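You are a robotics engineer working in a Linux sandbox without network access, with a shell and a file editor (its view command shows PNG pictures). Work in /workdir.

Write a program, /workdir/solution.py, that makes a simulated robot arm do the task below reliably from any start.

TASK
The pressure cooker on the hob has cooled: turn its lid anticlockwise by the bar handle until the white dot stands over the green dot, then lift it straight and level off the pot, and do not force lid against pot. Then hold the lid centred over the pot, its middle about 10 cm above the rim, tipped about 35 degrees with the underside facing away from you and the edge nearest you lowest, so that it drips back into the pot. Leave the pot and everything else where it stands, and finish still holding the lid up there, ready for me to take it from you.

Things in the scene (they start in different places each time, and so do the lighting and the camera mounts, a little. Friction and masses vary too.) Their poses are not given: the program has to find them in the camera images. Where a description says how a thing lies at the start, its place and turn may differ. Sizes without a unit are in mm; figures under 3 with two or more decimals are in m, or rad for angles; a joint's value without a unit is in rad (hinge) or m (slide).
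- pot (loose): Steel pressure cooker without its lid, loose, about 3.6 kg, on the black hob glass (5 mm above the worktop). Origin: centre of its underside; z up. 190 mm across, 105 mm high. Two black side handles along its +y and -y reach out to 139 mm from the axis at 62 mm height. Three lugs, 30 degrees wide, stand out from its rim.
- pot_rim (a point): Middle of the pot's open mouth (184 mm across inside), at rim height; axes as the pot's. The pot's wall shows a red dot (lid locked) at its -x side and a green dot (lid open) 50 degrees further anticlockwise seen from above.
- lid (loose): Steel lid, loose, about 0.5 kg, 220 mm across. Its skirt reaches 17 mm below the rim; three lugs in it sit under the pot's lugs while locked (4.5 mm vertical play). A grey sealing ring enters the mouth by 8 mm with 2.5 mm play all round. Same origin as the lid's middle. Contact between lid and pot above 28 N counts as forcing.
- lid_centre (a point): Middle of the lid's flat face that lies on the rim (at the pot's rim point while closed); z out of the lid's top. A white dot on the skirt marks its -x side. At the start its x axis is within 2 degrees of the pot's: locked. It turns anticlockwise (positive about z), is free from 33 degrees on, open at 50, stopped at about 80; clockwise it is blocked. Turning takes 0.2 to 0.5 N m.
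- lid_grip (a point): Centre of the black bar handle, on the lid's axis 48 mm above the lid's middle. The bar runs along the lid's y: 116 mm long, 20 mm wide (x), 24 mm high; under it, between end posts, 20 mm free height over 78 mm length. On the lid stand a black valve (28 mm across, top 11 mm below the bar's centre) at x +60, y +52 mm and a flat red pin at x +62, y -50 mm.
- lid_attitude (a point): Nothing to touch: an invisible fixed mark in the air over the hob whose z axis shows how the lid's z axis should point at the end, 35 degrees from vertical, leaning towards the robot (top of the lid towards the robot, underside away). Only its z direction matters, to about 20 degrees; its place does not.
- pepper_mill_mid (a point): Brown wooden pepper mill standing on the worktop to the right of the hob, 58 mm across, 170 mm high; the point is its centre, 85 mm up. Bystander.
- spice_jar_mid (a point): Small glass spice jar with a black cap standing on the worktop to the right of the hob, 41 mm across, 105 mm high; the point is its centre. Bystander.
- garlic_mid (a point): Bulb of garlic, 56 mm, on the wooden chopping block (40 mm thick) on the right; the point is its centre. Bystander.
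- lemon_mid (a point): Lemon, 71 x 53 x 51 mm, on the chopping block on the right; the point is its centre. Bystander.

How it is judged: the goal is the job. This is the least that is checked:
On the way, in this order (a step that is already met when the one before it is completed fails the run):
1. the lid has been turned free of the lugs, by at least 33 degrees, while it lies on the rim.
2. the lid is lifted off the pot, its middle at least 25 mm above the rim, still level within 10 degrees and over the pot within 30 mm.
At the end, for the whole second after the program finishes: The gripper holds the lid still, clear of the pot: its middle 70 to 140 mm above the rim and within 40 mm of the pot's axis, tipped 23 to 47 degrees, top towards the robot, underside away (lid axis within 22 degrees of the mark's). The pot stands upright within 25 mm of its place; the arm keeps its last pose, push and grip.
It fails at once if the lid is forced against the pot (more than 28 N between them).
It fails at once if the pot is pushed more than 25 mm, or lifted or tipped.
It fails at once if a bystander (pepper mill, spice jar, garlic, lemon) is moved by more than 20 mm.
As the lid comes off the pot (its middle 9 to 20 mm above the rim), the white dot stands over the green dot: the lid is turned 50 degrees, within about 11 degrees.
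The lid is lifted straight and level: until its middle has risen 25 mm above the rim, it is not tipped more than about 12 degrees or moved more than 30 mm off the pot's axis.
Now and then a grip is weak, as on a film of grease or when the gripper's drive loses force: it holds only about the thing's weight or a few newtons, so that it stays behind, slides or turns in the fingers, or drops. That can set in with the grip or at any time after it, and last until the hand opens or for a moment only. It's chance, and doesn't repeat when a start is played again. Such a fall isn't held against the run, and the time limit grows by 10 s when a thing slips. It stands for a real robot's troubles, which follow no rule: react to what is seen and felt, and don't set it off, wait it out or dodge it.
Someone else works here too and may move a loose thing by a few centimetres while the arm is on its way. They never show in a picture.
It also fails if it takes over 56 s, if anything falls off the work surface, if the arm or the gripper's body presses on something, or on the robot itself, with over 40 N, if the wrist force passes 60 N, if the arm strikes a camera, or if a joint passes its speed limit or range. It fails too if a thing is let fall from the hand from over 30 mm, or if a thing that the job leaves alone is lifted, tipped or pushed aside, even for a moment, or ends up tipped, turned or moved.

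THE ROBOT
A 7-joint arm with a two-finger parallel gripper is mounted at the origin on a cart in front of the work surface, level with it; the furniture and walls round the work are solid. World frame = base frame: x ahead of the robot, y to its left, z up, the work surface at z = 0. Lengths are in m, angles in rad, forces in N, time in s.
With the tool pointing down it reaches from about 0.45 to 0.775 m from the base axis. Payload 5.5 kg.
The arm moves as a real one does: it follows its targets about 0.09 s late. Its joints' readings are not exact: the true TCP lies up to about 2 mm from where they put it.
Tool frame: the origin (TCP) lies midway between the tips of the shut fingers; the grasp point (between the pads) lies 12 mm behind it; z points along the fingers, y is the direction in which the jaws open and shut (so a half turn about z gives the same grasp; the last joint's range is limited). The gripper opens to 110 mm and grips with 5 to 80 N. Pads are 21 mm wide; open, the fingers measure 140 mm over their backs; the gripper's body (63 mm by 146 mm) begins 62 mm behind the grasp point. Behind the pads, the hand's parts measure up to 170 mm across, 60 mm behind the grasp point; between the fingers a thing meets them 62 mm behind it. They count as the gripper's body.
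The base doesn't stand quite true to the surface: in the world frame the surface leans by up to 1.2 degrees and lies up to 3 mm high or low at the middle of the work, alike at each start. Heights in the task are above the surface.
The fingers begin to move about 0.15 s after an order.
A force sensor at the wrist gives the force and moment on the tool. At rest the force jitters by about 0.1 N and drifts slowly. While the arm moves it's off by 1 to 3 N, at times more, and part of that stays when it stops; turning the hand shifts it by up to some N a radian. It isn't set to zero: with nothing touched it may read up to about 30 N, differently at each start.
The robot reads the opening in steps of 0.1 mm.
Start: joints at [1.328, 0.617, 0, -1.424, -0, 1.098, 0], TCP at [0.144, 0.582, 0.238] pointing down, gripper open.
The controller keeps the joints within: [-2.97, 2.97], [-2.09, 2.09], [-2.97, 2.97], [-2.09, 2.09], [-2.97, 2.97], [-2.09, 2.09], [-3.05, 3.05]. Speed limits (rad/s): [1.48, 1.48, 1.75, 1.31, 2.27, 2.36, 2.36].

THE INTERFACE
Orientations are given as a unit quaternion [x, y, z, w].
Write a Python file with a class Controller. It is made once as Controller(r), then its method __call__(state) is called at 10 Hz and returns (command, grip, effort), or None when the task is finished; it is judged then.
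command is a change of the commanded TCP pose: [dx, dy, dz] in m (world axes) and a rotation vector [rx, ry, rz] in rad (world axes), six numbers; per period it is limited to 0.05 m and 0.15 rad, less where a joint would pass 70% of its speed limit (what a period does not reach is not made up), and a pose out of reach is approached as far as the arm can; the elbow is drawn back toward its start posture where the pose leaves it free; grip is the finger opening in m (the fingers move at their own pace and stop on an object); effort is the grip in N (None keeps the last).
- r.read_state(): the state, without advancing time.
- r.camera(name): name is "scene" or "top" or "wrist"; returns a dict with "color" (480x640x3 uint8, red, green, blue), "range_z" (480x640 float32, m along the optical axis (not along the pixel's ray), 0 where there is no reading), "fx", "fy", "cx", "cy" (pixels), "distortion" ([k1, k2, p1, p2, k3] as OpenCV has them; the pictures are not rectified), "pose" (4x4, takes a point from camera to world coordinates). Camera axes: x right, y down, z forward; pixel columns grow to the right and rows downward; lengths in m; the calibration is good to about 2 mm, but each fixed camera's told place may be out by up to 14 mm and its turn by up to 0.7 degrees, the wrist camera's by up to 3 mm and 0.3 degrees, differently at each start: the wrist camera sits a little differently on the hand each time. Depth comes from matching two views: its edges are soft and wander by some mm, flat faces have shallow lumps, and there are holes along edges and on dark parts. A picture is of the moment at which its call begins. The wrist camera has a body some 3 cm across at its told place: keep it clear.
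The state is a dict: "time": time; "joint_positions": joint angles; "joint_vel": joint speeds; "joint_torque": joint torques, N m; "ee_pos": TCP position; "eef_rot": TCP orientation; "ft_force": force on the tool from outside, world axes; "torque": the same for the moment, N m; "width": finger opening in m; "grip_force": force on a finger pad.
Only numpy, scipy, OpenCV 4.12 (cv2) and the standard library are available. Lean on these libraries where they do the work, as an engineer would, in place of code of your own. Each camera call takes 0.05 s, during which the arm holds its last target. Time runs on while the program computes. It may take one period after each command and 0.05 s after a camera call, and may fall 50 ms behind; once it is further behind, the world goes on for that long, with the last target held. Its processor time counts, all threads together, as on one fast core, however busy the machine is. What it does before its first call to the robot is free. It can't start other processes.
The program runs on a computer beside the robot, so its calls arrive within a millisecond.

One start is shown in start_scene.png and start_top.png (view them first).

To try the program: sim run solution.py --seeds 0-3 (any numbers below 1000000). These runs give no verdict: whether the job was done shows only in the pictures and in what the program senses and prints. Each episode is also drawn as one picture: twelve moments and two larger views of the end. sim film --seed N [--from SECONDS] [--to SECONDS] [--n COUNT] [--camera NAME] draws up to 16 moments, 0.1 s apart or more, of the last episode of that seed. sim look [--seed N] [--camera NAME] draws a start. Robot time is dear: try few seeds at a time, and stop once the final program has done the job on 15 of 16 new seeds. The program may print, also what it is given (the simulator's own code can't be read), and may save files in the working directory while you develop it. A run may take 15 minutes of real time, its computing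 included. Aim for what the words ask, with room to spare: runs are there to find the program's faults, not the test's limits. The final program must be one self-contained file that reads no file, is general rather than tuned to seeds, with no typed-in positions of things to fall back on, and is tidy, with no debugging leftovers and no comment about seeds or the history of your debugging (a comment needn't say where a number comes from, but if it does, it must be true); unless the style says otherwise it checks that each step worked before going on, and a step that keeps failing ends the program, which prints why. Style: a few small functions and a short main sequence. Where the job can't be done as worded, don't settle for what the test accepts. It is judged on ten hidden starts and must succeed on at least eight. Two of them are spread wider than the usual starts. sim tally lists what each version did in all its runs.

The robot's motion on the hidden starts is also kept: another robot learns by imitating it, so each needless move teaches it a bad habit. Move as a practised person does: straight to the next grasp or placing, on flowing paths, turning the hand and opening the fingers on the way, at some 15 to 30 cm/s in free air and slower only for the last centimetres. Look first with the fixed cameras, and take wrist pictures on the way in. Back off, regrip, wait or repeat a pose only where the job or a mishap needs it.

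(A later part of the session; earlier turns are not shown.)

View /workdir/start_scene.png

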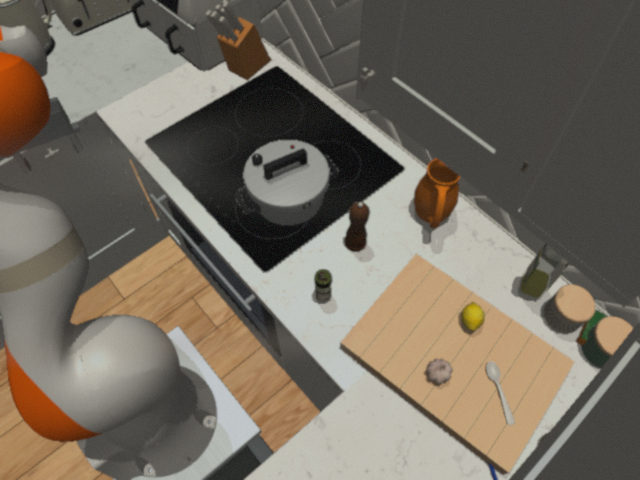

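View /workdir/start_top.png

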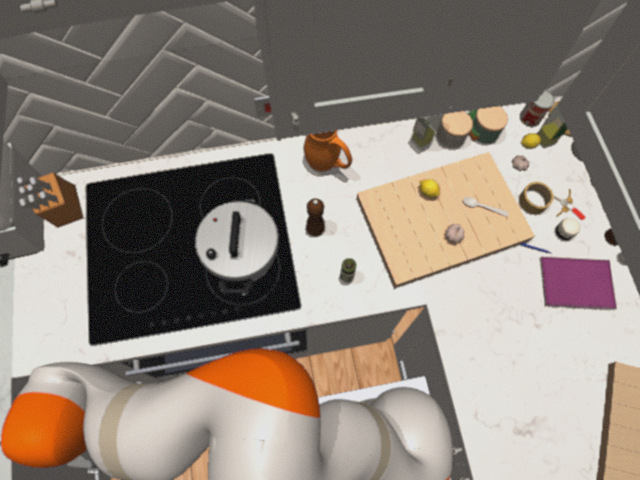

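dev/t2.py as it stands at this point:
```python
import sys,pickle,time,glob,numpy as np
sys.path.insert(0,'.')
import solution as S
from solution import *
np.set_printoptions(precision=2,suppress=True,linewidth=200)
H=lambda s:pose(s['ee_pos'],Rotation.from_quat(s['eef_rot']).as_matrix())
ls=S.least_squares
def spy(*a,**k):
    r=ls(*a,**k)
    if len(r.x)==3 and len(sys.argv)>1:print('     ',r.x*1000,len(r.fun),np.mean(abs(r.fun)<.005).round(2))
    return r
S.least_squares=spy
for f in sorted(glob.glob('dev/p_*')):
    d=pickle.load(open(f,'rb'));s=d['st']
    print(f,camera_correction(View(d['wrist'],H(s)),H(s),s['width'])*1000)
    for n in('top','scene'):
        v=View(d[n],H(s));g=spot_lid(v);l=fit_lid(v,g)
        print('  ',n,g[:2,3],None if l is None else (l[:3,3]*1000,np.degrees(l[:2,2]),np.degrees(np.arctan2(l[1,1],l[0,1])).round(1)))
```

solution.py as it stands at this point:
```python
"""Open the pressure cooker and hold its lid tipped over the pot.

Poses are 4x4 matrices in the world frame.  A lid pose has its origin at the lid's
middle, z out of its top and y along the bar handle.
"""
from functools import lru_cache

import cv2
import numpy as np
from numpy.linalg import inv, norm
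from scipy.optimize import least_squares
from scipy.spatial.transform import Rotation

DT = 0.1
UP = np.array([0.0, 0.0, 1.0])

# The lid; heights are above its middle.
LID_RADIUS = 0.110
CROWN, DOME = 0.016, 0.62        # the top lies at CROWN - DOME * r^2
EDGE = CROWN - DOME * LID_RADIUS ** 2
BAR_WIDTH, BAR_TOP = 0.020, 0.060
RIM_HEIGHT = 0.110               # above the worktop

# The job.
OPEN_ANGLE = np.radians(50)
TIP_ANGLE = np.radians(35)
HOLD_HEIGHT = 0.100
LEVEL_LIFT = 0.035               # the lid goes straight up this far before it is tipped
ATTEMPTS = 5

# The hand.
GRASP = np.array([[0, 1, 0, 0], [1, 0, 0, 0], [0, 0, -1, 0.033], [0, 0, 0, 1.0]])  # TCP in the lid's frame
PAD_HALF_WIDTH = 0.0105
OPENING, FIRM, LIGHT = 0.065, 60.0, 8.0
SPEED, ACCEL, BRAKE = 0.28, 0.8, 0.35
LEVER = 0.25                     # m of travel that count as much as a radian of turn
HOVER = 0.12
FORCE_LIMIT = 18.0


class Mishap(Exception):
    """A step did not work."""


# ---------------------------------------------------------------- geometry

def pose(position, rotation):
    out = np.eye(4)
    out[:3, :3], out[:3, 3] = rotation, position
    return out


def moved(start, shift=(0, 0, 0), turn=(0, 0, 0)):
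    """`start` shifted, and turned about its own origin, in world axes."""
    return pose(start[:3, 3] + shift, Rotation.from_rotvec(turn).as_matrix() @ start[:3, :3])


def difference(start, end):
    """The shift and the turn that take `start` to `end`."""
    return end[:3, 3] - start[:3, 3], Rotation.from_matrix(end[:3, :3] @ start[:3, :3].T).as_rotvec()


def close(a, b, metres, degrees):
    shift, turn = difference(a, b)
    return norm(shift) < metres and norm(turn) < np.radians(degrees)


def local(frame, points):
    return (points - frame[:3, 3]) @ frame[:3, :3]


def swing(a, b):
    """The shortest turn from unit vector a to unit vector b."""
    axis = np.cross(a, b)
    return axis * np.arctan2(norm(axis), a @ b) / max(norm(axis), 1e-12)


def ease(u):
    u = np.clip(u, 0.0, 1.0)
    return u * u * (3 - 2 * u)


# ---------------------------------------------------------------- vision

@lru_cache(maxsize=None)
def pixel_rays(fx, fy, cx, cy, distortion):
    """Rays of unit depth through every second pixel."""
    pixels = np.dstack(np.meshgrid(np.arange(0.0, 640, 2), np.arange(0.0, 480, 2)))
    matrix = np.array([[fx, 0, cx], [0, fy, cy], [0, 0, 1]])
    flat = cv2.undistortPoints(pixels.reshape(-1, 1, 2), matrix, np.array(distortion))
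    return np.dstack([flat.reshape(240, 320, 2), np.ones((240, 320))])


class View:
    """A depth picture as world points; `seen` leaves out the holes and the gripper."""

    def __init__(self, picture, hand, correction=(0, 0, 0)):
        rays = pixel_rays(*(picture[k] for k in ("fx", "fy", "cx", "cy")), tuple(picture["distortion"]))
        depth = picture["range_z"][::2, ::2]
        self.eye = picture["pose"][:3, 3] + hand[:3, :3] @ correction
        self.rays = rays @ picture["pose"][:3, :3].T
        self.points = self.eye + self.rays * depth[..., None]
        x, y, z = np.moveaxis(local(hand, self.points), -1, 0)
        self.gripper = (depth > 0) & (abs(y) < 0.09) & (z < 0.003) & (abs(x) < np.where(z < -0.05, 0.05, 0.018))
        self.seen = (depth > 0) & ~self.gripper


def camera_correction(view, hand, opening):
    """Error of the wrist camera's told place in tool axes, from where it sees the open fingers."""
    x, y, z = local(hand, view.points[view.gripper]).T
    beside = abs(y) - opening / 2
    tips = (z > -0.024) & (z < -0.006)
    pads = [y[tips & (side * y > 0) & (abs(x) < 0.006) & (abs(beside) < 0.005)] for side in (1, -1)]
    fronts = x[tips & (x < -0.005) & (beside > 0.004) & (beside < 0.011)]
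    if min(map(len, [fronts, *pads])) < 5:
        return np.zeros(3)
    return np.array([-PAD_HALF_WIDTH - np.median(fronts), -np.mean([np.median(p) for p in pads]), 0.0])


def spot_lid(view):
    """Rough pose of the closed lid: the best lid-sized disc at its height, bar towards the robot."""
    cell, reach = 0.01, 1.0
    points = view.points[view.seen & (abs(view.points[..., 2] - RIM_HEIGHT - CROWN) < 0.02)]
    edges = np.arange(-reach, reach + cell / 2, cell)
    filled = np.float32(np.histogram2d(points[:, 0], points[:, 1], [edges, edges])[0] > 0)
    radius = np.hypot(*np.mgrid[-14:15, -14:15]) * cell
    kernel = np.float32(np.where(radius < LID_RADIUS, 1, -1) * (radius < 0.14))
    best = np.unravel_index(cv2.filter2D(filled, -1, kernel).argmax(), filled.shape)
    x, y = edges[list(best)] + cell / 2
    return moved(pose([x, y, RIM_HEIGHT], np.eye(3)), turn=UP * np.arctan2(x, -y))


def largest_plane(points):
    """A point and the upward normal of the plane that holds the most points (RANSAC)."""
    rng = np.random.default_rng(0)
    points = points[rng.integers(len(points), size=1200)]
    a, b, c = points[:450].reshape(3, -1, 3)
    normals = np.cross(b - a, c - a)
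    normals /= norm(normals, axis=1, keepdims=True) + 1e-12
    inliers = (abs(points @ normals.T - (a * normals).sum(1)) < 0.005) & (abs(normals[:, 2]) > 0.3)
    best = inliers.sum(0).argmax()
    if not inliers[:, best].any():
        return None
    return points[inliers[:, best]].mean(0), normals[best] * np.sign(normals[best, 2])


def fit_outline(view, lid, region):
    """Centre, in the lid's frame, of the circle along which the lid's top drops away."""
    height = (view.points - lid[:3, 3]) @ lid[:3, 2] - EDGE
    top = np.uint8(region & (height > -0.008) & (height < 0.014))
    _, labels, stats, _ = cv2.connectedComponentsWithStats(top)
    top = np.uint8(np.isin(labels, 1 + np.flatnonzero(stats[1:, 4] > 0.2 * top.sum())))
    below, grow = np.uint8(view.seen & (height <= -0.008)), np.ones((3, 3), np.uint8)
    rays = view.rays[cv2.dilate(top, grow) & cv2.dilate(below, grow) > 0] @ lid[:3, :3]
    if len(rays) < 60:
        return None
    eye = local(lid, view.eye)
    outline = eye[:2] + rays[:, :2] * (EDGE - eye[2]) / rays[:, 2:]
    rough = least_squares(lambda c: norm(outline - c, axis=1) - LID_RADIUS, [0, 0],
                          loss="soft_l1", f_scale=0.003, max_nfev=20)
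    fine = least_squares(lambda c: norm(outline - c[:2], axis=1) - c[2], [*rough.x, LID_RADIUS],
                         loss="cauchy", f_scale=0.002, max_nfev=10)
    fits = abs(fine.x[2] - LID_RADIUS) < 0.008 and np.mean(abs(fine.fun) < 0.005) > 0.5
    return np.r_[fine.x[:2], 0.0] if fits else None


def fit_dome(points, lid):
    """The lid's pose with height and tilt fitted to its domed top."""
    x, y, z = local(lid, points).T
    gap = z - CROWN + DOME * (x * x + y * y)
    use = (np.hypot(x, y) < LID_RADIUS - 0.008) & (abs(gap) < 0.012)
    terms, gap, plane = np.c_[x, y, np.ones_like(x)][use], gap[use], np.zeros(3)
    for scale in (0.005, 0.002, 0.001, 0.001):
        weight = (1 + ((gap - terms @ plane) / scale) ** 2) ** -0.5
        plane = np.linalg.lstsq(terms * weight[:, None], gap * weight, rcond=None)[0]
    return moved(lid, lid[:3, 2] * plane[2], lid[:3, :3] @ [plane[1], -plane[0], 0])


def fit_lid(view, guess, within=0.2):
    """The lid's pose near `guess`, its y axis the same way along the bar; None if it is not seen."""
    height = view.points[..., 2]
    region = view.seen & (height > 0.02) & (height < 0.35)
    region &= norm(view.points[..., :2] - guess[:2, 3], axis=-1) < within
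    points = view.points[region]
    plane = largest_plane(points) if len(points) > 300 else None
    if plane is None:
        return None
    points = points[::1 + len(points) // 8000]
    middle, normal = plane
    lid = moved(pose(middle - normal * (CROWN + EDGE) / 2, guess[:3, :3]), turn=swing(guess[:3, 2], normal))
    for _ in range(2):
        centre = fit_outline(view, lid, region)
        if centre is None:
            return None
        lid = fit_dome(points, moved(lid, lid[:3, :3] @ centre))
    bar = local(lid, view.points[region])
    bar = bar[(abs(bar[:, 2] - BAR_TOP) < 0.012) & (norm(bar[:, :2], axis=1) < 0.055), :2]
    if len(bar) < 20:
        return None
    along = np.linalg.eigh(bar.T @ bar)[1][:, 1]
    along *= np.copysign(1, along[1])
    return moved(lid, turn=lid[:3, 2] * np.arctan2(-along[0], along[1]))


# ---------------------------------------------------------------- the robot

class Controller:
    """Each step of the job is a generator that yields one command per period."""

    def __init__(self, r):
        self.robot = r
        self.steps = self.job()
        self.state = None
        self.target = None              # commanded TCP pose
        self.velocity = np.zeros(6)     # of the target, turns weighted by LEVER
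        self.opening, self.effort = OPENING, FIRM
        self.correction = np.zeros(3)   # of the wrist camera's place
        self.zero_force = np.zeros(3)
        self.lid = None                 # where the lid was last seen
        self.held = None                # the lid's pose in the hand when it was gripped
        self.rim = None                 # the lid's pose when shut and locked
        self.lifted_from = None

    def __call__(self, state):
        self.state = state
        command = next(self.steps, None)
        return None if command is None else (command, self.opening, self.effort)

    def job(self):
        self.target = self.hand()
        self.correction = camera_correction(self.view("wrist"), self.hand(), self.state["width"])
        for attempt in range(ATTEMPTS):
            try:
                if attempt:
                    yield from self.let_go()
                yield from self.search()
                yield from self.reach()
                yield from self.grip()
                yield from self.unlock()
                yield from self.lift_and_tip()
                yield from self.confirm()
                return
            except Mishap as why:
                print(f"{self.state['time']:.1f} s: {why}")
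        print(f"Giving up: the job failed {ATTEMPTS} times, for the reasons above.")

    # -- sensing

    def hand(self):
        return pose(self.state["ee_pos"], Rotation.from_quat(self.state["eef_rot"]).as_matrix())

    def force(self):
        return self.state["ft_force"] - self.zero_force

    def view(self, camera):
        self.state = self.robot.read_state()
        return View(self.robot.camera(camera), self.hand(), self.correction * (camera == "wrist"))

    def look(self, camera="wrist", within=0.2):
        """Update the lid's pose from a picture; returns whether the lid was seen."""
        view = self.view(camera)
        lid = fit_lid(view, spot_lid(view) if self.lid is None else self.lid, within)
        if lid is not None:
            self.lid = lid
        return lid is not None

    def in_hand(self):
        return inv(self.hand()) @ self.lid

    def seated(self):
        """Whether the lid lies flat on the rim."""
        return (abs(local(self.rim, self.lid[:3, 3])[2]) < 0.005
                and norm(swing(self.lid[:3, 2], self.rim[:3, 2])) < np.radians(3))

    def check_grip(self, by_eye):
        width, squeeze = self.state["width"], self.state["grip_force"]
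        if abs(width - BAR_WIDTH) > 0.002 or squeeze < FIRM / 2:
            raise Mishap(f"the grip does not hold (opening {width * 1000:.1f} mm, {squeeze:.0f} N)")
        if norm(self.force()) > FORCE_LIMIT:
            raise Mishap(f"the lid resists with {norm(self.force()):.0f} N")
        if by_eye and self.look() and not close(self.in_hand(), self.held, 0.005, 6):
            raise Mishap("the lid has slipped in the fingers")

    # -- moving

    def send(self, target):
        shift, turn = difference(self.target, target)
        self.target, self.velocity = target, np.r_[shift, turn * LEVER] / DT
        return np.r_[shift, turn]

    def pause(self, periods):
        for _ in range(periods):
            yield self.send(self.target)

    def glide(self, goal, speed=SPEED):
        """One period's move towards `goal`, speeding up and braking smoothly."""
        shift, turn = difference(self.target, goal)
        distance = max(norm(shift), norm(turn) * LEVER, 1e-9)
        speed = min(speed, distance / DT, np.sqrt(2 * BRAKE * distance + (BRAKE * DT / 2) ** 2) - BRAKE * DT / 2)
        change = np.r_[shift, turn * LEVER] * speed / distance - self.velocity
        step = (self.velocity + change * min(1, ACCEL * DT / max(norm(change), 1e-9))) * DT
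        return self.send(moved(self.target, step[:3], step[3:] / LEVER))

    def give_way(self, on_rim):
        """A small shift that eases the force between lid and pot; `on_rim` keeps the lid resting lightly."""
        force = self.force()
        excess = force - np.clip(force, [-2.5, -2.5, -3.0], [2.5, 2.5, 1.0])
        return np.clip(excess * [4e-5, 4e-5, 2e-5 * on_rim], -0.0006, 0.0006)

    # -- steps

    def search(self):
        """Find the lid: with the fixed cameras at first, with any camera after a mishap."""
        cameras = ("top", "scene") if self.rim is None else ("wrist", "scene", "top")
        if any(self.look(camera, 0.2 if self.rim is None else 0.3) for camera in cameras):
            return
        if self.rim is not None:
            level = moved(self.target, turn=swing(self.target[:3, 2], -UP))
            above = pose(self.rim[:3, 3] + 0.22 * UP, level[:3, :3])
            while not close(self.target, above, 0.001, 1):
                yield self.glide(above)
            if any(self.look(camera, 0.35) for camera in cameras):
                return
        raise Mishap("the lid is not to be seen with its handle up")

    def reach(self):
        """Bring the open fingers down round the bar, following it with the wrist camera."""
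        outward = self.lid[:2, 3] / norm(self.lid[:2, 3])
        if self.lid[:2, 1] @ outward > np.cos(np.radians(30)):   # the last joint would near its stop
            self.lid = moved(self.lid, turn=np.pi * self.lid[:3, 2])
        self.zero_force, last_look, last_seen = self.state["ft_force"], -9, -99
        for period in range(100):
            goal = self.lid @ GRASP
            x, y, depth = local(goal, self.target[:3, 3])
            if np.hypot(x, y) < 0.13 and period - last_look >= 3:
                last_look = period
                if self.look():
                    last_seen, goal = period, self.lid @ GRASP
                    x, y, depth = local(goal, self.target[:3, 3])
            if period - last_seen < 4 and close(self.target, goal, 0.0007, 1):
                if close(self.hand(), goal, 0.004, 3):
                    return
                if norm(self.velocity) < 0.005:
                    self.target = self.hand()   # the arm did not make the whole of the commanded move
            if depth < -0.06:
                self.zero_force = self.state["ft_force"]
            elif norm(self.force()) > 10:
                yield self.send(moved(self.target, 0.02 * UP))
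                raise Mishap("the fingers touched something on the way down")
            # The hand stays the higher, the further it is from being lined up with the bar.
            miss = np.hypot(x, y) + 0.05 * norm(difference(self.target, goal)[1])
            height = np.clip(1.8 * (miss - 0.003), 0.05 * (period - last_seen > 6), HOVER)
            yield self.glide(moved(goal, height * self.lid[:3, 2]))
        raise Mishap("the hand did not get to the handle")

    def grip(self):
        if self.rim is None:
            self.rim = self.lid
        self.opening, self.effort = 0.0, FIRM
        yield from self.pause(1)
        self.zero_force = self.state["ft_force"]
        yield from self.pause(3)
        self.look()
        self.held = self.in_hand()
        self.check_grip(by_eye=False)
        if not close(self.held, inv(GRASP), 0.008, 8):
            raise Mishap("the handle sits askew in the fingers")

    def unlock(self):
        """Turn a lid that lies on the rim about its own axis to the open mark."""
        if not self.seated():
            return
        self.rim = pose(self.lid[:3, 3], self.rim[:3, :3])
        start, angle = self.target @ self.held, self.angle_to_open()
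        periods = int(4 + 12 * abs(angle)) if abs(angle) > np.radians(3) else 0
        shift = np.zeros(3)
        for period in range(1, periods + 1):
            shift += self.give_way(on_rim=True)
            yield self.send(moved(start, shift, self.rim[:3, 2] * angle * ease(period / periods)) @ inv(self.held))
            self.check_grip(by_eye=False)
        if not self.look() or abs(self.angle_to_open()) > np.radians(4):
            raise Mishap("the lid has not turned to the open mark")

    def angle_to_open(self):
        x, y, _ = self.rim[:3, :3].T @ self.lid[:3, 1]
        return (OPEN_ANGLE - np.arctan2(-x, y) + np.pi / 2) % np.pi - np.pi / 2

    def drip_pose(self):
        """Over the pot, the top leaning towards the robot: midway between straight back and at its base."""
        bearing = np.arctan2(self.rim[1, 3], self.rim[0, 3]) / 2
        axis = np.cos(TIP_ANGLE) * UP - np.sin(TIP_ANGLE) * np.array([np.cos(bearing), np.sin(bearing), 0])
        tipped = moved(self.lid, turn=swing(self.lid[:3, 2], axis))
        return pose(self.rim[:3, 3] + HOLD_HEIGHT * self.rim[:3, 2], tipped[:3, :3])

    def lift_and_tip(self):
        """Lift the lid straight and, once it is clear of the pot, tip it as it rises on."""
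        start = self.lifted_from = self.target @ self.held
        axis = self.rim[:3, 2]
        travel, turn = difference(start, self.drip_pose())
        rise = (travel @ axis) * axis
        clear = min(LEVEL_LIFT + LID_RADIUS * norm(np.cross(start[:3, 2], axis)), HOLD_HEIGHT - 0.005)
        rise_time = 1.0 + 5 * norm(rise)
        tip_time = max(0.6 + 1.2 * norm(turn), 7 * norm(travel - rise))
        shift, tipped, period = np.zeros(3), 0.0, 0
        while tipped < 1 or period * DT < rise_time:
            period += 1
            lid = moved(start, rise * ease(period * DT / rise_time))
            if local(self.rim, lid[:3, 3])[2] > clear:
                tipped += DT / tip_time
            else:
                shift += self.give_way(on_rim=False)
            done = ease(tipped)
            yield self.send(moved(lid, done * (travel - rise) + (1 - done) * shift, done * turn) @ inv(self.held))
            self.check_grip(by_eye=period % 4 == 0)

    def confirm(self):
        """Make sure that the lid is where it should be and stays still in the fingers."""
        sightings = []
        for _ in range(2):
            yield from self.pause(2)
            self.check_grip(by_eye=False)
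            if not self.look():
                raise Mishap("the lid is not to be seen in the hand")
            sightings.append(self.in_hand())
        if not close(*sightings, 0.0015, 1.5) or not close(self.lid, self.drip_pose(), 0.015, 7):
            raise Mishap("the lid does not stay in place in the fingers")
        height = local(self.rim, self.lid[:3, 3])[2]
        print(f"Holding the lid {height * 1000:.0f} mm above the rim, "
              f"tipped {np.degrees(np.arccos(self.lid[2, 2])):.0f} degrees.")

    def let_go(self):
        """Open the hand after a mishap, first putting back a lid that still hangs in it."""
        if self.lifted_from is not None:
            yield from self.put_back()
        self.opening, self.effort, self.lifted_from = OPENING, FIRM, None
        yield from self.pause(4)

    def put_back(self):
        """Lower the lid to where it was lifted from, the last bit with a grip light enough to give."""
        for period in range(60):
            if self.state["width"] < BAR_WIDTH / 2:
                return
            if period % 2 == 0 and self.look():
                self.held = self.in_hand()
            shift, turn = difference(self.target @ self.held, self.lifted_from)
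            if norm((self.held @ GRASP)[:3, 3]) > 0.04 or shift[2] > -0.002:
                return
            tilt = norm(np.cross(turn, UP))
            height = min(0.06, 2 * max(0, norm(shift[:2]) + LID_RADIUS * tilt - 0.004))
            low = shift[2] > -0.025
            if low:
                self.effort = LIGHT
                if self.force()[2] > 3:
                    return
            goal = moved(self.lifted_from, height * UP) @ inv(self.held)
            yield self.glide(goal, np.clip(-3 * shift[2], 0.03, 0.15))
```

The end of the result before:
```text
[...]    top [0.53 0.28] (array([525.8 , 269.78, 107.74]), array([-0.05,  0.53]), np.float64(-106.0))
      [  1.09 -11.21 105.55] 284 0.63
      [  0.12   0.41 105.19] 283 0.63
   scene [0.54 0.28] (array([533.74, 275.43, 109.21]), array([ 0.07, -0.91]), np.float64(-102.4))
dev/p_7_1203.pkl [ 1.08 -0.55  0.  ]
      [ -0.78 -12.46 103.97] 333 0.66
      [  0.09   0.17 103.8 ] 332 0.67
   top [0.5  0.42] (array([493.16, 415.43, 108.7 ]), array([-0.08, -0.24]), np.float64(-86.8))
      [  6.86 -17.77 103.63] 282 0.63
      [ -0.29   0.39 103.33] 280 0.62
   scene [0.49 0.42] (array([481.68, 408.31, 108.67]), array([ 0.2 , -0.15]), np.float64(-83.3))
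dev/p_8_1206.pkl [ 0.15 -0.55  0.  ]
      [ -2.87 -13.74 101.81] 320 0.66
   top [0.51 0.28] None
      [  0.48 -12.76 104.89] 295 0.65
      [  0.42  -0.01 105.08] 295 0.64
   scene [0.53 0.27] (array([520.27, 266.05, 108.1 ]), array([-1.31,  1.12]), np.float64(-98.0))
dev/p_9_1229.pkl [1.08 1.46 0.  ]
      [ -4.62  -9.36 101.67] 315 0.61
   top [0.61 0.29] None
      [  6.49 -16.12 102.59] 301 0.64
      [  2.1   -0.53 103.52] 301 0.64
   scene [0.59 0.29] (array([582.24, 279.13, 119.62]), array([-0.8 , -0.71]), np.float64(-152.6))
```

```bash
cd /workdir; sed -i 's/abs(fine.x\[2\] - LID_RADIUS) < 0.008 and np.mean(abs(fine.fun) < 0.005) > 0.5/abs(fine.x[2] - LID_RADIUS) < 0.014 and np.median(abs(fine.fun)) < 0.007/' solution.py; python3 dev/t2.py | grep -c None
cat > dev/mk.py <<'E'
import sys
src=open('/workdir/solution.py').read()
src+='''
import pickle,glob,os,sys
FAULT=%r
Base=Controller
class Spy:
    def __init__(s,r): s.r=r; s.pics=[]
    def read_state(s): s.st=s.r.read_state(); return s.st
    def camera(s,n):
        c=s.r.camera(n); s.pics.append((n,s.st,c)); return c
class Controller(Base):
    def __init__(s,r):
        super().__init__(Spy(r)); s.log=[]; s.looks=[]; s.fault=None; s.n=0
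    def phase(s):
        g=s.steps
        while getattr(g,'gi_yieldfrom',None) is not None and g.gi_yieldfrom.gi_code.co_name!='pause': g=g.gi_yieldfrom
        return g.gi_code.co_name
    def look(s,*a,**k):
        ok=super().look(*a,**k); s.looks.append((s.state['time'],s.robot.pics[-1][0],ok,s.lid,s.hand())); return ok
    def __call__(s,st):
        out=super().__call__(st)
        if out is None:
            for n in ('top','scene'): s.robot.read_state(); s.robot.camera(n)
            k=len(glob.glob('/workdir/dev/r_*.pkl')); f='/workdir/dev/r_%%d_%%d.pkl'%%(k,os.getpid()); print('end %%.1f'%%st['time'],f)
            pickle.dump((s.log,s.looks,s.robot.pics,s.rim,s.correction),open(f,'wb')); return None
        ph=s.phase(); c,w,e=out
        if FAULT:
            fph,k,mode,dur=FAULT
            if ph==fph: s.n+=1
            if s.fault is None and s.n>=k: s.fault=dur; print('fault at',st['time'])
            if s.fault:
                s.fault-=1
                if w>0: s.fault=0
                elif mode=='open': w=.03
                else: e=mode
        s.log.append((st,ph,s.target,s.zero_force,w,e)); return c,w,e
'''%(eval(sys.argv[1]) if len(sys.argv)>1 else None,)
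open('/workdir/dev/w.py','w').write(src)
E
cat > dev/rep.py <<'E'
import sys,pickle,numpy as np
sys.path.insert(0,'/workdir')
from solution import *
np.set_printoptions(precision=1,suppress=True,linewidth=200)
log,looks,pics,rim,corr=pickle.load(open(sys.argv[1],'rb'))
print('corr',corr*1000)
ev=[]
for i,(st,ph,T,z,w,e) in enumerate(log):
    v=norm(st['ee_pos']-log[i-1][0]['ee_pos'])/(st['time']-log[i-1][0]['time']) if i else 0
    if len(sys.argv)>2: ev.append((st['time'],'%-12s %s v%.2f F%s w%.1f g%.0f q7 %.0f'%(ph,st['ee_pos']*1000,v,st['ft_force']-z,st['width']*1000,st['grip_force'],np.degrees(st['joint_positions'][6]))))
for t,n,ok,l,H in looks:
    if not ok: ev.append((t+1e-3,'   LOOK %s none'%n));continue
    sh,tu=difference(inv(GRASP),inv(H)@l)
    ev.append((t+1e-3,'   LOOK %s %s tilt%s yaw %.1f inhand %s %s'%(n,l[:3,3]*1000,np.degrees(l[:2,2]),np.degrees(np.arctan2(l[1,1],l[0,1])),sh*1000,np.degrees(tu))))
for t,s in sorted(ev):print('%.2f'%t,s)
E
python3 dev/mk.py; sim run dev/w.py --seeds 1-4
```

```text
0
seed 1: ran (9.05 s)
  peaks (forces smoothed over 0.04 s; joint_speed as a share of its limit): {'wrist_N': 7.05, 'joint_speed': 0.5}
  printed:
    Holding the lid 99 mm above the rim, tipped 35 degrees.
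    end 7.6 /workdir/dev/r_1_1292.pkl
seed 2: ran (8.95 s)
  peaks (forces smoothed over 0.04 s; joint_speed as a share of its limit): {'wrist_N': 5.57, 'joint_speed': 0.5}
  printed:
    Holding the lid 100 mm above the rim, tipped 35 degrees.
    end 7.5 /workdir/dev/r_3_1293.pkl
seed 3: ran (9.05 s)
  peaks (forces smoothed over 0.04 s; joint_speed as a share of its limit): {'wrist_N': 6.51, 'joint_speed': 0.5}
  printed:
    Holding the lid 100 mm above the rim, tipped 35 degrees.
    end 7.6 /workdir/dev/r_0_1295.pkl
seed 4: ran (9.05 s)
  peaks (forces smoothed over 0.04 s; joint_speed as a share of its limit): {'wrist_N': 5.57, 'joint_speed': 0.53}
  printed:
    Holding the lid 100 mm above the rim, tipped 35 degrees.
    end 7.6 /workdir/dev/r_2_1302.pkl
seed 1 drawn, picture: /workdir/pics/film_16_1.png
seed 2 drawn, picture: /workdir/pics/film_16_2.png
seed 3 drawn, picture: /workdir/pics/film_16_3.png
seed 4 drawn, picture: /workdir/pics/film_16_4.png
4 run
```

```bash
cd /workdir; python3 dev/rep.py dev/r_1_1292.pkl v; python3 dev/rep.py dev/r_0_1295.pkl v
```

View /workdir/pics/film_16_1.png

```text
corr [-0.5 -1.6  0. ]
0.00 reach        [144.3 582.4 237.5] v0.00 F[ 0.  -0.  -0.1] w110.5 g0 q7 -0
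0.05    LOOK top [548.4 287.1 103.5] tilt[ 1.1 -0.5] yaw -137.2 inhand [ 189.7 -463.3  100.7] [-1.2  0.2 33.3]
0.20 reach        [146.  581.1 237.6] v0.01 F[0. 0. 0.] w110.5 g0 q7 -0
0.30 reach        [153.6 575.6 237.9] v0.09 F[0. 0. 0.] w101.3 g0 q7 -0
0.40 reach        [167.5 565.6 238.6] v0.17 F[0. 0. 0.] w71.8 g0 q7 -1
0.50 reach        [187.  551.5 239.5] v0.24 F[0. 0. 0.] w65.8 g0 q7 -2
0.60 reach        [209.4 535.3 240.5] v0.28 F[0. 0. 0.] w65.0 g0 q7 -3
0.70 reach        [232.  518.8 241.6] v0.28 F[0. 0. 0.] w65.0 g0 q7 -4
0.80 reach        [254.6 502.3 242.7] v0.28 F[0. 0. 0.] w65.0 g0 q7 -6
0.90 reach        [277.2 485.8 243.7] v0.28 F[0. 0. 0.] w65.0 g0 q7 -7
1.00 reach        [299.8 469.4 244.8] v0.28 F[0. 0. 0.] w65.0 g0 q7 -8
1.10 reach        [322.4 452.9 245.8] v0.28 F[0. 0. 0.] w65.0 g0 q7 -10
1.20 reach        [345.  436.4 246.9] v0.28 F[0. 0. 0.] w65.0 g0 q7 -11
1.30 reach        [367.6 419.9 247.9] v0.28 F[0. 0. 0.] w65.0 g0 q7 -12
1.40 reach        [390.2 403.5 249. ] v0.28 F[0. 0. 0.] w65.0 g0 q7 -14
1.50 reach        [412.9 387.  250. ] v0.28 F[0. 0. 0.] w65.0 g0 q7 -15
1.60 reach        [435.5 370.5 251.1] v0.28 F[0. 0. 0.] w65.0 g0 q7 -16
1.60    LOOK wrist [561.  274.8 107.2] tilt[0.2 1.1] yaw -130.3 inhand [  -1.7 -160.   108.6] [1.4 0.8 2.6]
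1.75 reach        [459.4 352.9 252.4] v0.20 F[0. 0. 0.] w65.0 g0 q7 -17
1.85 reach        [480.  337.9 254. ] v0.26 F[0. 0. 0.] w65.0 g0 q7 -19
1.95 reach        [500.  323.2 255.5] v0.25 F[0. 0. 0.] w65.0 g0 q7 -21
1.95    LOOK wrist [562.5 272.6 107. ] tilt[0.4 1. ] yaw -129.0 inhand [ -2.4 -81.  115.1] [ 0.5  0.4 -0.6]
2.10 reach        [518.3 309.6 255.7] v0.15 F[0. 0. 0.] w65.0 g0 q7 -23
2.20 reach        [531.9 299.4 251.3] v0.18 F[0. 0. 0.] w65.0 g0 q7 -24
2.30 reach        [543.  290.6 240.4] v0.18 F[0. 0. 0.] w65.0 g0 q7 -26
2.30    LOOK wrist [562.9 272.6 106.8] tilt[0.5 1. ] yaw -129.9 inhand [ -0.7 -26.4 100.6] [0.  0.2 0.5]
2.45 reach        [550.7 284.4 223.2] v0.13 F[0. 0. 0.] w65.0 g0 q7 -26
2.55 reach        [554.4 281.3 206.3] v0.18 F[ 0.3  0.2 -2.9] w65.0 g0 q7 -27
2.65 reach        [557.3 278.7 189.5] v0.17 F[ 0.6  0.  -2.2] w65.0 g0 q7 -27
2.65    LOOK wrist [563.  272.8 107. ] tilt[0.6 1. ] yaw -130.1 inhand [-0.6 -7.8 49.5] [0.  0.1 0.6]
2.80 reach        [559.7 276.6 173.6] v0.11 F[ 0.   0.2 -0.2] w65.0 g0 q7 -27
2.90 reach        [561.2 275.4 161.7] v0.12 F[-0.2  0.2 -2.7] w65.0 g0 q7 -27
3.00 reach        [562.2 274.4 151.4] v0.10 F[-0.2 -0.3 -3.1] w65.0 g0 q7 -27
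3.00    LOOK wrist [563.5 273.1 107.3] tilt[0.6 1. ] yaw -130.8 inhand [-0.8 -1.7 11.1] [-0.   0.1  0.8]
3.15 grip         [563.1 273.8 143.9] v0.05 F[ 0.2  0.2 -1.9] w65.0 g0 q7 -26
3.25 grip         [563.6 273.7 141.1] v0.03 F[0. 0. 0.] w65.0 g0 q7 -26
3.35 grip         [563.7 273.7 140.8] v0.00 F[-0.4 -0.3  0.9] w55.9 g0 q7 -26
3.45 grip         [563.8 273.7 140.8] v0.00 F[ 7.3 -8.9  3.6] w19.8 g31 q7 -26
3.55 unlock       [563.8 273.7 140.8] v0.00 F[-0.1  0.   0.3] w19.8 g60 q7 -26
3.55    LOOK wrist [563.3 273.1 107.2] tilt[0.6 1. ] yaw -130.5 inhand [0.1 0.1 0.5] [-0.  -0.1 -0.2]
3.70 unlock       [563.8 273.7 140.8] v0.00 F[-0.4 -0.2  0.1] w19.8 g60 q7 -26
3.80 unlock       [563.8 273.7 140.8] v0.00 F[-0.1  0.   0.2] w19.8 g60 q7 -27
3.90 unlock       [563.8 273.7 140.8] v0.00 F[-0.5 -0.1  0.2] w19.8 g60 q7 -28
4.00 unlock       [563.8 273.7 140.7] v0.00 F[-0.2  0.  -0.3] w19.8 g60 q7 -31
4.10 unlock       [563.8 273.7 140.7] v0.00 F[-0.  -0.1 -0.3] w19.8 g60 q7 -35
4.20 unlock       [563.8 273.7 140.7] v0.00 F[ 0.2 -0.7 -0.2] w19.8 g60 q7 -39
4.30 unlock       [563.8 273.7 140.7] v0.00 F[ 0.9 -0.2 -0.2] w19.8 g60 q7 -43
4.40 unlock       [563.8 273.7 140.7] v0.00 F[ 0.7 -0.1  0.6] w19.8 g60 q7 -48
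4.50 unlock       [563.8 273.7 140.8] v0.00 F[1.1 0.1 0.6] w19.8 g60 q7 -52
4.60 unlock       [563.8 273.7 140.8] v0.00 F[ 1.5 -0.2  0.7] w19.8 g60 q7 -57
4.70 unlock       [563.8 273.7 140.8] v0.00 F[ 1.7 -0.2  0.1] w19.8 g60 q7 -61
4.80 unlock       [563.8 273.7 140.8] v0.00 F[1.7 0.4 0.8] w19.8 g60 q7 -64
4.90 unlock       [563.8 273.7 140.8] v0.00 F[1.6 0.5 0.7] w19.8 g60 q7 -67
5.00 lift_and_tip [563.8 273.7 140.8] v0.00 F[1.5 0.3 0.8] w19.8 g60 q7 -68
5.00    LOOK wrist [563.5 272.9 107.3] tilt[0.5 1.1] yaw -81.7 inhand [0.2 0.  0.6] [ 0.1  0.1 -0.1]
5.15 lift_and_tip [563.8 273.7 141.1] v0.00 F[ 2.3  1.3 -3.2] w19.8 g60 q7 -69
5.25 lift_and_tip [563.6 273.7 142.8] v0.02 F[ 1.8  1.7 -5.9] w19.8 g60 q7 -69
5.35 lift_and_tip [563.6 273.8 146.8] v0.04 F[ 1.8  0.9 -5.4] w19.8 g60 q7 -69
5.45 lift_and_tip [563.7 273.9 152.6] v0.06 F[ 2.   1.2 -5.6] w19.8 g60 q7 -69
5.45    LOOK wrist [563.1 273.3 119.1] tilt[0.7 1. ] yaw -80.9 inhand [0.  0.3 0.5] [-0.1 -0.  -0.1]
5.60 lift_and_tip [563.7 274.1 160.5] v0.05 F[ 1.5  1.7 -6.9] w19.8 g60 q7 -70
5.70 lift_and_tip [563.8 274.2 168.6] v0.08 F[ 1.9  1.2 -5.7] w19.8 g60 q7 -70
5.80 lift_and_tip [563.5 274.3 177.9] v0.09 F[ 2.6  1.4 -5.4] w19.8 g60 q7 -70
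5.90 lift_and_tip [562.7 274.2 187.7] v0.10 F[ 1.8  1.9 -5.1] w19.8 g60 q7 -69
5.90    LOOK wrist [563.6 273.9 154.2] tilt[-1.9  0.3] yaw -81.1 inhand [0.1 0.3 0.5] [-0.1 -0.1  0. ]
6.05 lift_and_tip [561.3 274.  198.2] v0.07 F[ 3.2  1.  -5.9] w19.8 g60 q7 -69
6.15 lift_and_tip [559.7 273.7 207. ] v0.09 F[ 2.2  1.7 -4.7] w19.8 g60 q7 -68
6.25 lift_and_tip [557.9 273.4 215.7] v0.09 F[ 1.6  1.9 -3.8] w19.8 g60 q7 -67
6.35 lift_and_tip [555.8 272.9 223.2] v0.08 F[ 0.9  1.1 -4.5] w19.8 g60 q7 -65
6.35    LOOK wrist [564.  274.6 190.8] tilt[-14.4  -2.8] yaw -81.5 inhand [-0.1  0.3  0.5] [-0.1 -0.   0.3]
6.50 lift_and_tip [553.6 272.4 229.8] v0.05 F[ 2.7  1.1 -4.8] w19.8 g60 q7 -63
6.60 lift_and_tip [551.8 271.9 233.5] v0.04 F[ 0.8  1.1 -4.3] w19.8 g60 q7 -61
6.70 lift_and_tip [550.  271.4 235.7] v0.03 F[-0.2  0.  -3.5] w19.8 g60 q7 -58
6.80 lift_and_tip [548.3 271.  235.8] v0.02 F[ 0.1  1.2 -4.7] w19.8 g60 q7 -55
6.80    LOOK wrist [564.1 274.3 206.5] tilt[-27.5  -6.1] yaw -81.3 inhand [0.1 0.4 0.5] [-0.1 -0.   0.2]
6.95 lift_and_tip [546.8 270.8 235.2] v0.01 F[ 0.7  1.4 -3.4] w19.8 g60 q7 -51
7.05 lift_and_tip [545.9 270.6 234.6] v0.01 F[ 0.2  0.7 -4.7] w19.8 g60 q7 -49
7.15 confirm      [545.4 270.5 234.3] v0.01 F[-0.5  1.  -4.3] w19.8 g60 q7 -48
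7.25 confirm      [545.3 270.6 234.4] v0.00 F[-0.2  0.8 -4.1] w19.8 g60 q7 -48
7.35 confirm      [545.4 270.6 234.4] v0.00 F[-0.1  0.7 -4. ] w19.8 g60 q7 -48
7.35    LOOK wrist [563.7 274.7 206.6] tilt[-31.9  -7.3] yaw -81.2 inhand [0.1 0.6 0.5] [-0.1 -0.1  0.5]
7.50 confirm      [545.4 270.5 234.4] v0.00 F[-0.1  0.8 -3.9] w19.8 g60 q7 -48
7.60    LOOK wrist [563.8 274.5 206.6] tilt[-31.9  -7.3] yaw -81.0 inhand [0.3 0.5 0.5] [-0.1 -0.1  0.3]
corr [1.4 0.5 0. ]
0.00 reach        [144.3 582.4 237.5] v0.00 F[-0.   0.  -0.1] w110.5 g0 q7 0
0.05    LOOK top [551.2 295.4 114.3] tilt[0.7 1.3] yaw 171.5 inhand [ 180.9 -464.    89.9] [ 0.8  1.5 84.6]
0.20 reach        [145.7 581.3 237.6] v0.01 F[0. 0. 0.] w110.5 g0 q7 0
0.30 reach        [152.2 576.9 238. ] v0.08 F[0. 0. 0.] w101.3 g0 q7 1
0.40 reach        [164.  568.8 238.9] v0.14 F[0. 0. 0.] w71.8 g0 q7 1
0.50 reach        [181.1 557.  240.2] v0.21 F[0. 0. 0.] w65.8 g0 q7 3
0.60 reach        [202.4 542.3 241.7] v0.26 F[0. 0. 0.] w65.0 g0 q7 4
0.70 reach        [225.3 526.5 243.4] v0.28 F[0. 0. 0.] w65.0 g0 q7 6
0.80 reach        [248.3 510.6 245.1] v0.28 F[0. 0. 0.] w65.0 g0 q7 7
0.90 reach        [271.3 494.7 246.8] v0.28 F[0. 0. 0.] w65.0 g0 q7 9
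1.00 reach        [294.2 478.8 248.4] v0.28 F[0. 0. 0.] w65.0 g0 q7 10
1.10 reach        [317.2 462.8 250.1] v0.28 F[0. 0. 0.] w65.0 g0 q7 12
1.20 reach        [340.1 446.9 251.8] v0.28 F[0. 0. 0.] w65.0 g0 q7 13
1.30 reach        [363.1 431.  253.4] v0.28 F[0. 0. 0.] w65.0 g0 q7 15
1.40 reach        [386.1 415.1 255.1] v0.28 F[0. 0. 0.] w65.0 g0 q7 16
1.50 reach        [409.  399.1 256.8] v0.28 F[0. 0. 0.] w65.0 g0 q7 18
1.60 reach        [432.  383.2 258.5] v0.28 F[0. 0. 0.] w65.0 g0 q7 20
1.60    LOOK wrist [556.6 306.6 110. ] tilt[0.2 0.8] yaw 172.8 inhand [ -99.  -106.7  116.2] [-0.2 -0.1 23.8]
1.75 reach        [456.6 367.  260. ] v0.20 F[0. 0. 0.] w65.0 g0 q7 21
1.85 reach        [478.4 354.4 260.6] v0.25 F[0. 0. 0.] w65.0 g0 q7 23
1.95 reach        [498.7 342.6 261.2] v0.24 F[0. 0. 0.] w65.0 g0 q7 24
1.95    LOOK wrist [557.8 305.5 109.8] tilt[0.4 0.8] yaw 173.9 inhand [-57.6 -38.4 118.7] [-0.2  0.1  9.9]
2.10 reach        [517.2 331.9 260.1] v0.14 F[0. 0. 0.] w65.0 g0 q7 26
2.20 reach        [530.3 324.2 253.4] v0.17 F[0. 0. 0.] w65.0 g0 q7 27
2.30 reach        [540.7 317.9 240.6] v0.18 F[0. 0. 0.] w65.0 g0 q7 27
2.30    LOOK wrist [558.5 304.9 109.6] tilt[0.5 0.7] yaw 173.9 inhand [-19.1 -10.   98. ] [-0.1  0.2  2.8]
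2.45 reach        [547.5 313.6 222.4] v0.13 F[0. 0. 0.] w65.0 g0 q7 28
2.55 reach        [550.9 311.2 205.5] v0.17 F[-0.1 -0.5 -2.5] w65.0 g0 q7 28
2.65 reach        [553.6 309.3 188.9] v0.17 F[ 1.   0.1 -3.9] w65.0 g0 q7 28
2.65    LOOK wrist [559.1 304.6 109.4] tilt[0.6 0.7] yaw 173.7 inhand [-6.5 -3.1 46.5] [-0.1  0.1  1. ]
2.80 reach        [555.8 307.7 173.4] v0.10 F[ 0.4 -0.3 -1.4] w65.0 g0 q7 28
2.90 reach        [557.3 306.6 162.2] v0.11 F[ 0.1 -0.2 -3.6] w65.0 g0 q7 28
3.00 reach        [558.4 305.7 152.4] v0.10 F[ 0.2 -0.3 -3.6] w65.0 g0 q7 29
3.00    LOOK wrist [559.7 304.7 109.3] tilt[0.7 0.7] yaw 173.6 inhand [-1.7 -0.3 10.1] [0.  0.1 0.3]
3.15 grip         [559.3 305.2 145.4] v0.05 F[ 0.1 -0.1 -2.3] w65.0 g0 q7 29
3.25 grip         [559.8 305.1 142.8] v0.03 F[0. 0. 0.] w65.0 g0 q7 29
3.35 grip         [559.9 305.1 142.6] v0.00 F[-0.3  0.2  0.7] w55.9 g0 q7 29
3.45 grip         [560.  305.1 142.6] v0.00 F[ -2.  -14.8   7.8] w19.8 g31 q7 30
3.55 unlock       [559.9 305.1 142.5] v0.00 F[-0.1  0.1  0. ] w19.8 g60 q7 30
3.55    LOOK wrist [559.6 304.9 109.2] tilt[0.6 0.7] yaw 173.6 inhand [0.  0.2 0.4] [-0.1 -0.1  0. ]
3.70 unlock       [559.9 305.1 142.5] v0.00 F[-0.2  0.2 -0.1] w19.8 g60 q7 30
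3.80 unlock       [559.9 305.1 142.5] v0.00 F[-0.1  0.6 -0.1] w19.8 g60 q7 29
3.90 unlock       [559.9 305.1 142.5] v0.00 F[-0.1  0.4  0. ] w19.8 g60 q7 27
4.00 unlock       [559.9 305.1 142.5] v0.00 F[0.1 0.  0. ] w19.8 g60 q7 25
4.10 unlock       [559.9 305.1 142.5] v0.00 F[-0.2  0.3 -0. ] w19.8 g60 q7 21
4.20 unlock       [559.9 305.  142.5] v0.00 F[ 0.3  0.6 -0.3] w19.8 g60 q7 17
4.30 unlock       [559.9 305.  142.5] v0.00 F[-0.3  0.4  0. ] w19.8 g60 q7 13
4.40 unlock       [560.  305.  142.5] v0.00 F[-0.5  0.5  0.3] w19.8 g60 q7 8
4.50 unlock       [560.  305.  142.5] v0.00 F[-0.9  0.7  0.4] w19.8 g60 q7 4
4.60 unlock       [560.  305.1 142.5] v0.00 F[-0.7  0.9  0.9] w19.8 g60 q7 -1
4.70 unlock       [560.  305.1 142.5] v0.00 F[-0.7  0.8  1.3] w19.8 g60 q7 -5
4.80 unlock       [560.1 305.1 142.5] v0.00 F[-0.8  1.   0.5] w19.8 g60 q7 -8
4.90 unlock       [560.1 305.1 142.6] v0.00 F[-1.1  1.   0.9] w19.8 g60 q7 -11
5.00 lift_and_tip [560.1 305.1 142.6] v0.00 F[-1.   0.7  0.8] w19.8 g60 q7 -12
5.00    LOOK wrist [559.6 304.8 109.2] tilt[0.7 0.8] yaw -137.0 inhand [-0.   0.2  0.4] [ 0.1  0.1 -0.1]
5.15 lift_and_tip [560.  305.1 142.9] v0.00 F[ 0.1  0.8 -3.6] w19.8 g60 q7 -13
5.25 lift_and_tip [560.  305.1 144.6] v0.02 F[-0.   0.8 -5.2] w19.8 g60 q7 -13
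5.35 lift_and_tip [560.  305.1 148.6] v0.04 F[ 0.2  1.  -5.1] w19.8 g60 q7 -13
5.45 lift_and_tip [560.1 305.2 154.4] v0.06 F[ 0.3  0.9 -4.8] w19.8 g60 q7 -13
5.45    LOOK wrist [559.5 305.2 121. ] tilt[0.7 0.6] yaw -136.8 inhand [-0.2  0.4  0.4] [-0.1 -0.   0.5]
5.60 lift_and_tip [560.2 305.3 162.3] v0.05 F[-0.1  0.9 -6.3] w19.8 g60 q7 -13
5.70 lift_and_tip [560.2 305.4 170.4] v0.08 F[ 0.   1.7 -4.6] w19.8 g60 q7 -13
5.80 lift_and_tip [560.  305.4 179.7] v0.09 F[ 0.4  1.1 -5.1] w19.8 g60 q7 -13
5.90 lift_and_tip [559.2 305.3 189.5] v0.10 F[-0.3  1.5 -4.8] w19.8 g60 q7 -13
5.90    LOOK wrist [560.1 305.6 156.1] tilt[-1.9 -0.1] yaw -136.7 inhand [-0.1  0.4  0.4] [-0.1 -0.   0.3]
6.05 lift_and_tip [557.8 305.  200. ] v0.07 F[ 0.8  0.9 -5.7] w19.8 g60 q7 -12
6.15 lift_and_tip [556.3 304.6 208.8] v0.09 F[ 0.2  0.8 -4.5] w19.8 g60 q7 -11
6.25 lift_and_tip [554.4 304.2 217.5] v0.09 F[-0.   1.6 -4. ] w19.8 g60 q7 -10
6.35 lift_and_tip [552.4 303.7 225. ] v0.08 F[-0.1  1.8 -4.5] w19.8 g60 q7 -9
6.35    LOOK wrist [560.6 306.  192.8] tilt[-14.4  -3.4] yaw -135.7 inhand [-0.1  0.4  0.4] [-0.1 -0.   0. ]
6.50 lift_and_tip [550.2 303.1 231.6] v0.05 F[ 1.2  1.3 -4.4] w19.8 g60 q7 -6
6.60 lift_and_tip [548.4 302.5 235.3] v0.04 F[ 0.2  1.  -3.1] w19.8 g60 q7 -4
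6.70 lift_and_tip [546.6 302.  237.5] v0.03 F[-0.3  1.4 -4. ] w19.8 g60 q7 -1
6.80 lift_and_tip [544.9 301.6 237.7] v0.02 F[-0.3  0.9 -4.4] w19.8 g60 q7 2
6.80    LOOK wrist [560.6 305.6 208.5] tilt[-27.4  -6.8] yaw -133.2 inhand [0.2 0.4 0.4] [-0.1 -0.  -0. ]
6.95 lift_and_tip [543.4 301.4 237. ] v0.01 F[ 0.5  1.4 -3.8] w19.8 g60 q7 5
7.05 lift_and_tip [542.6 301.1 236.5] v0.01 F[-0.3  0.8 -4.3] w19.8 g60 q7 7
7.15 confirm      [542.1 301.1 236.2] v0.01 F[-0.4  0.8 -4.7] w19.8 g60 q7 9
7.25 confirm      [542.  301.1 236.2] v0.00 F[-0.1  0.9 -4.2] w19.8 g60 q7 9
7.35 confirm      [542.1 301.1 236.2] v0.00 F[-0.2  0.9 -4.2] w19.8 g60 q7 9
7.35    LOOK wrist [560.3 306.1 208.7] tilt[-31.7  -8.1] yaw -132.0 inhand [0.  0.4 0.3] [-0.1  0.   0.3]
7.50 confirm      [542.1 301.1 236.2] v0.00 F[-0.1  0.9 -4.1] w19.8 g60 q7 9
7.60    LOOK wrist [560.3 306.  208.7] tilt[-31.7  -8.1] yaw -131.8 inhand [0.1 0.5 0.3] [-0.1  0.   0.1]
```

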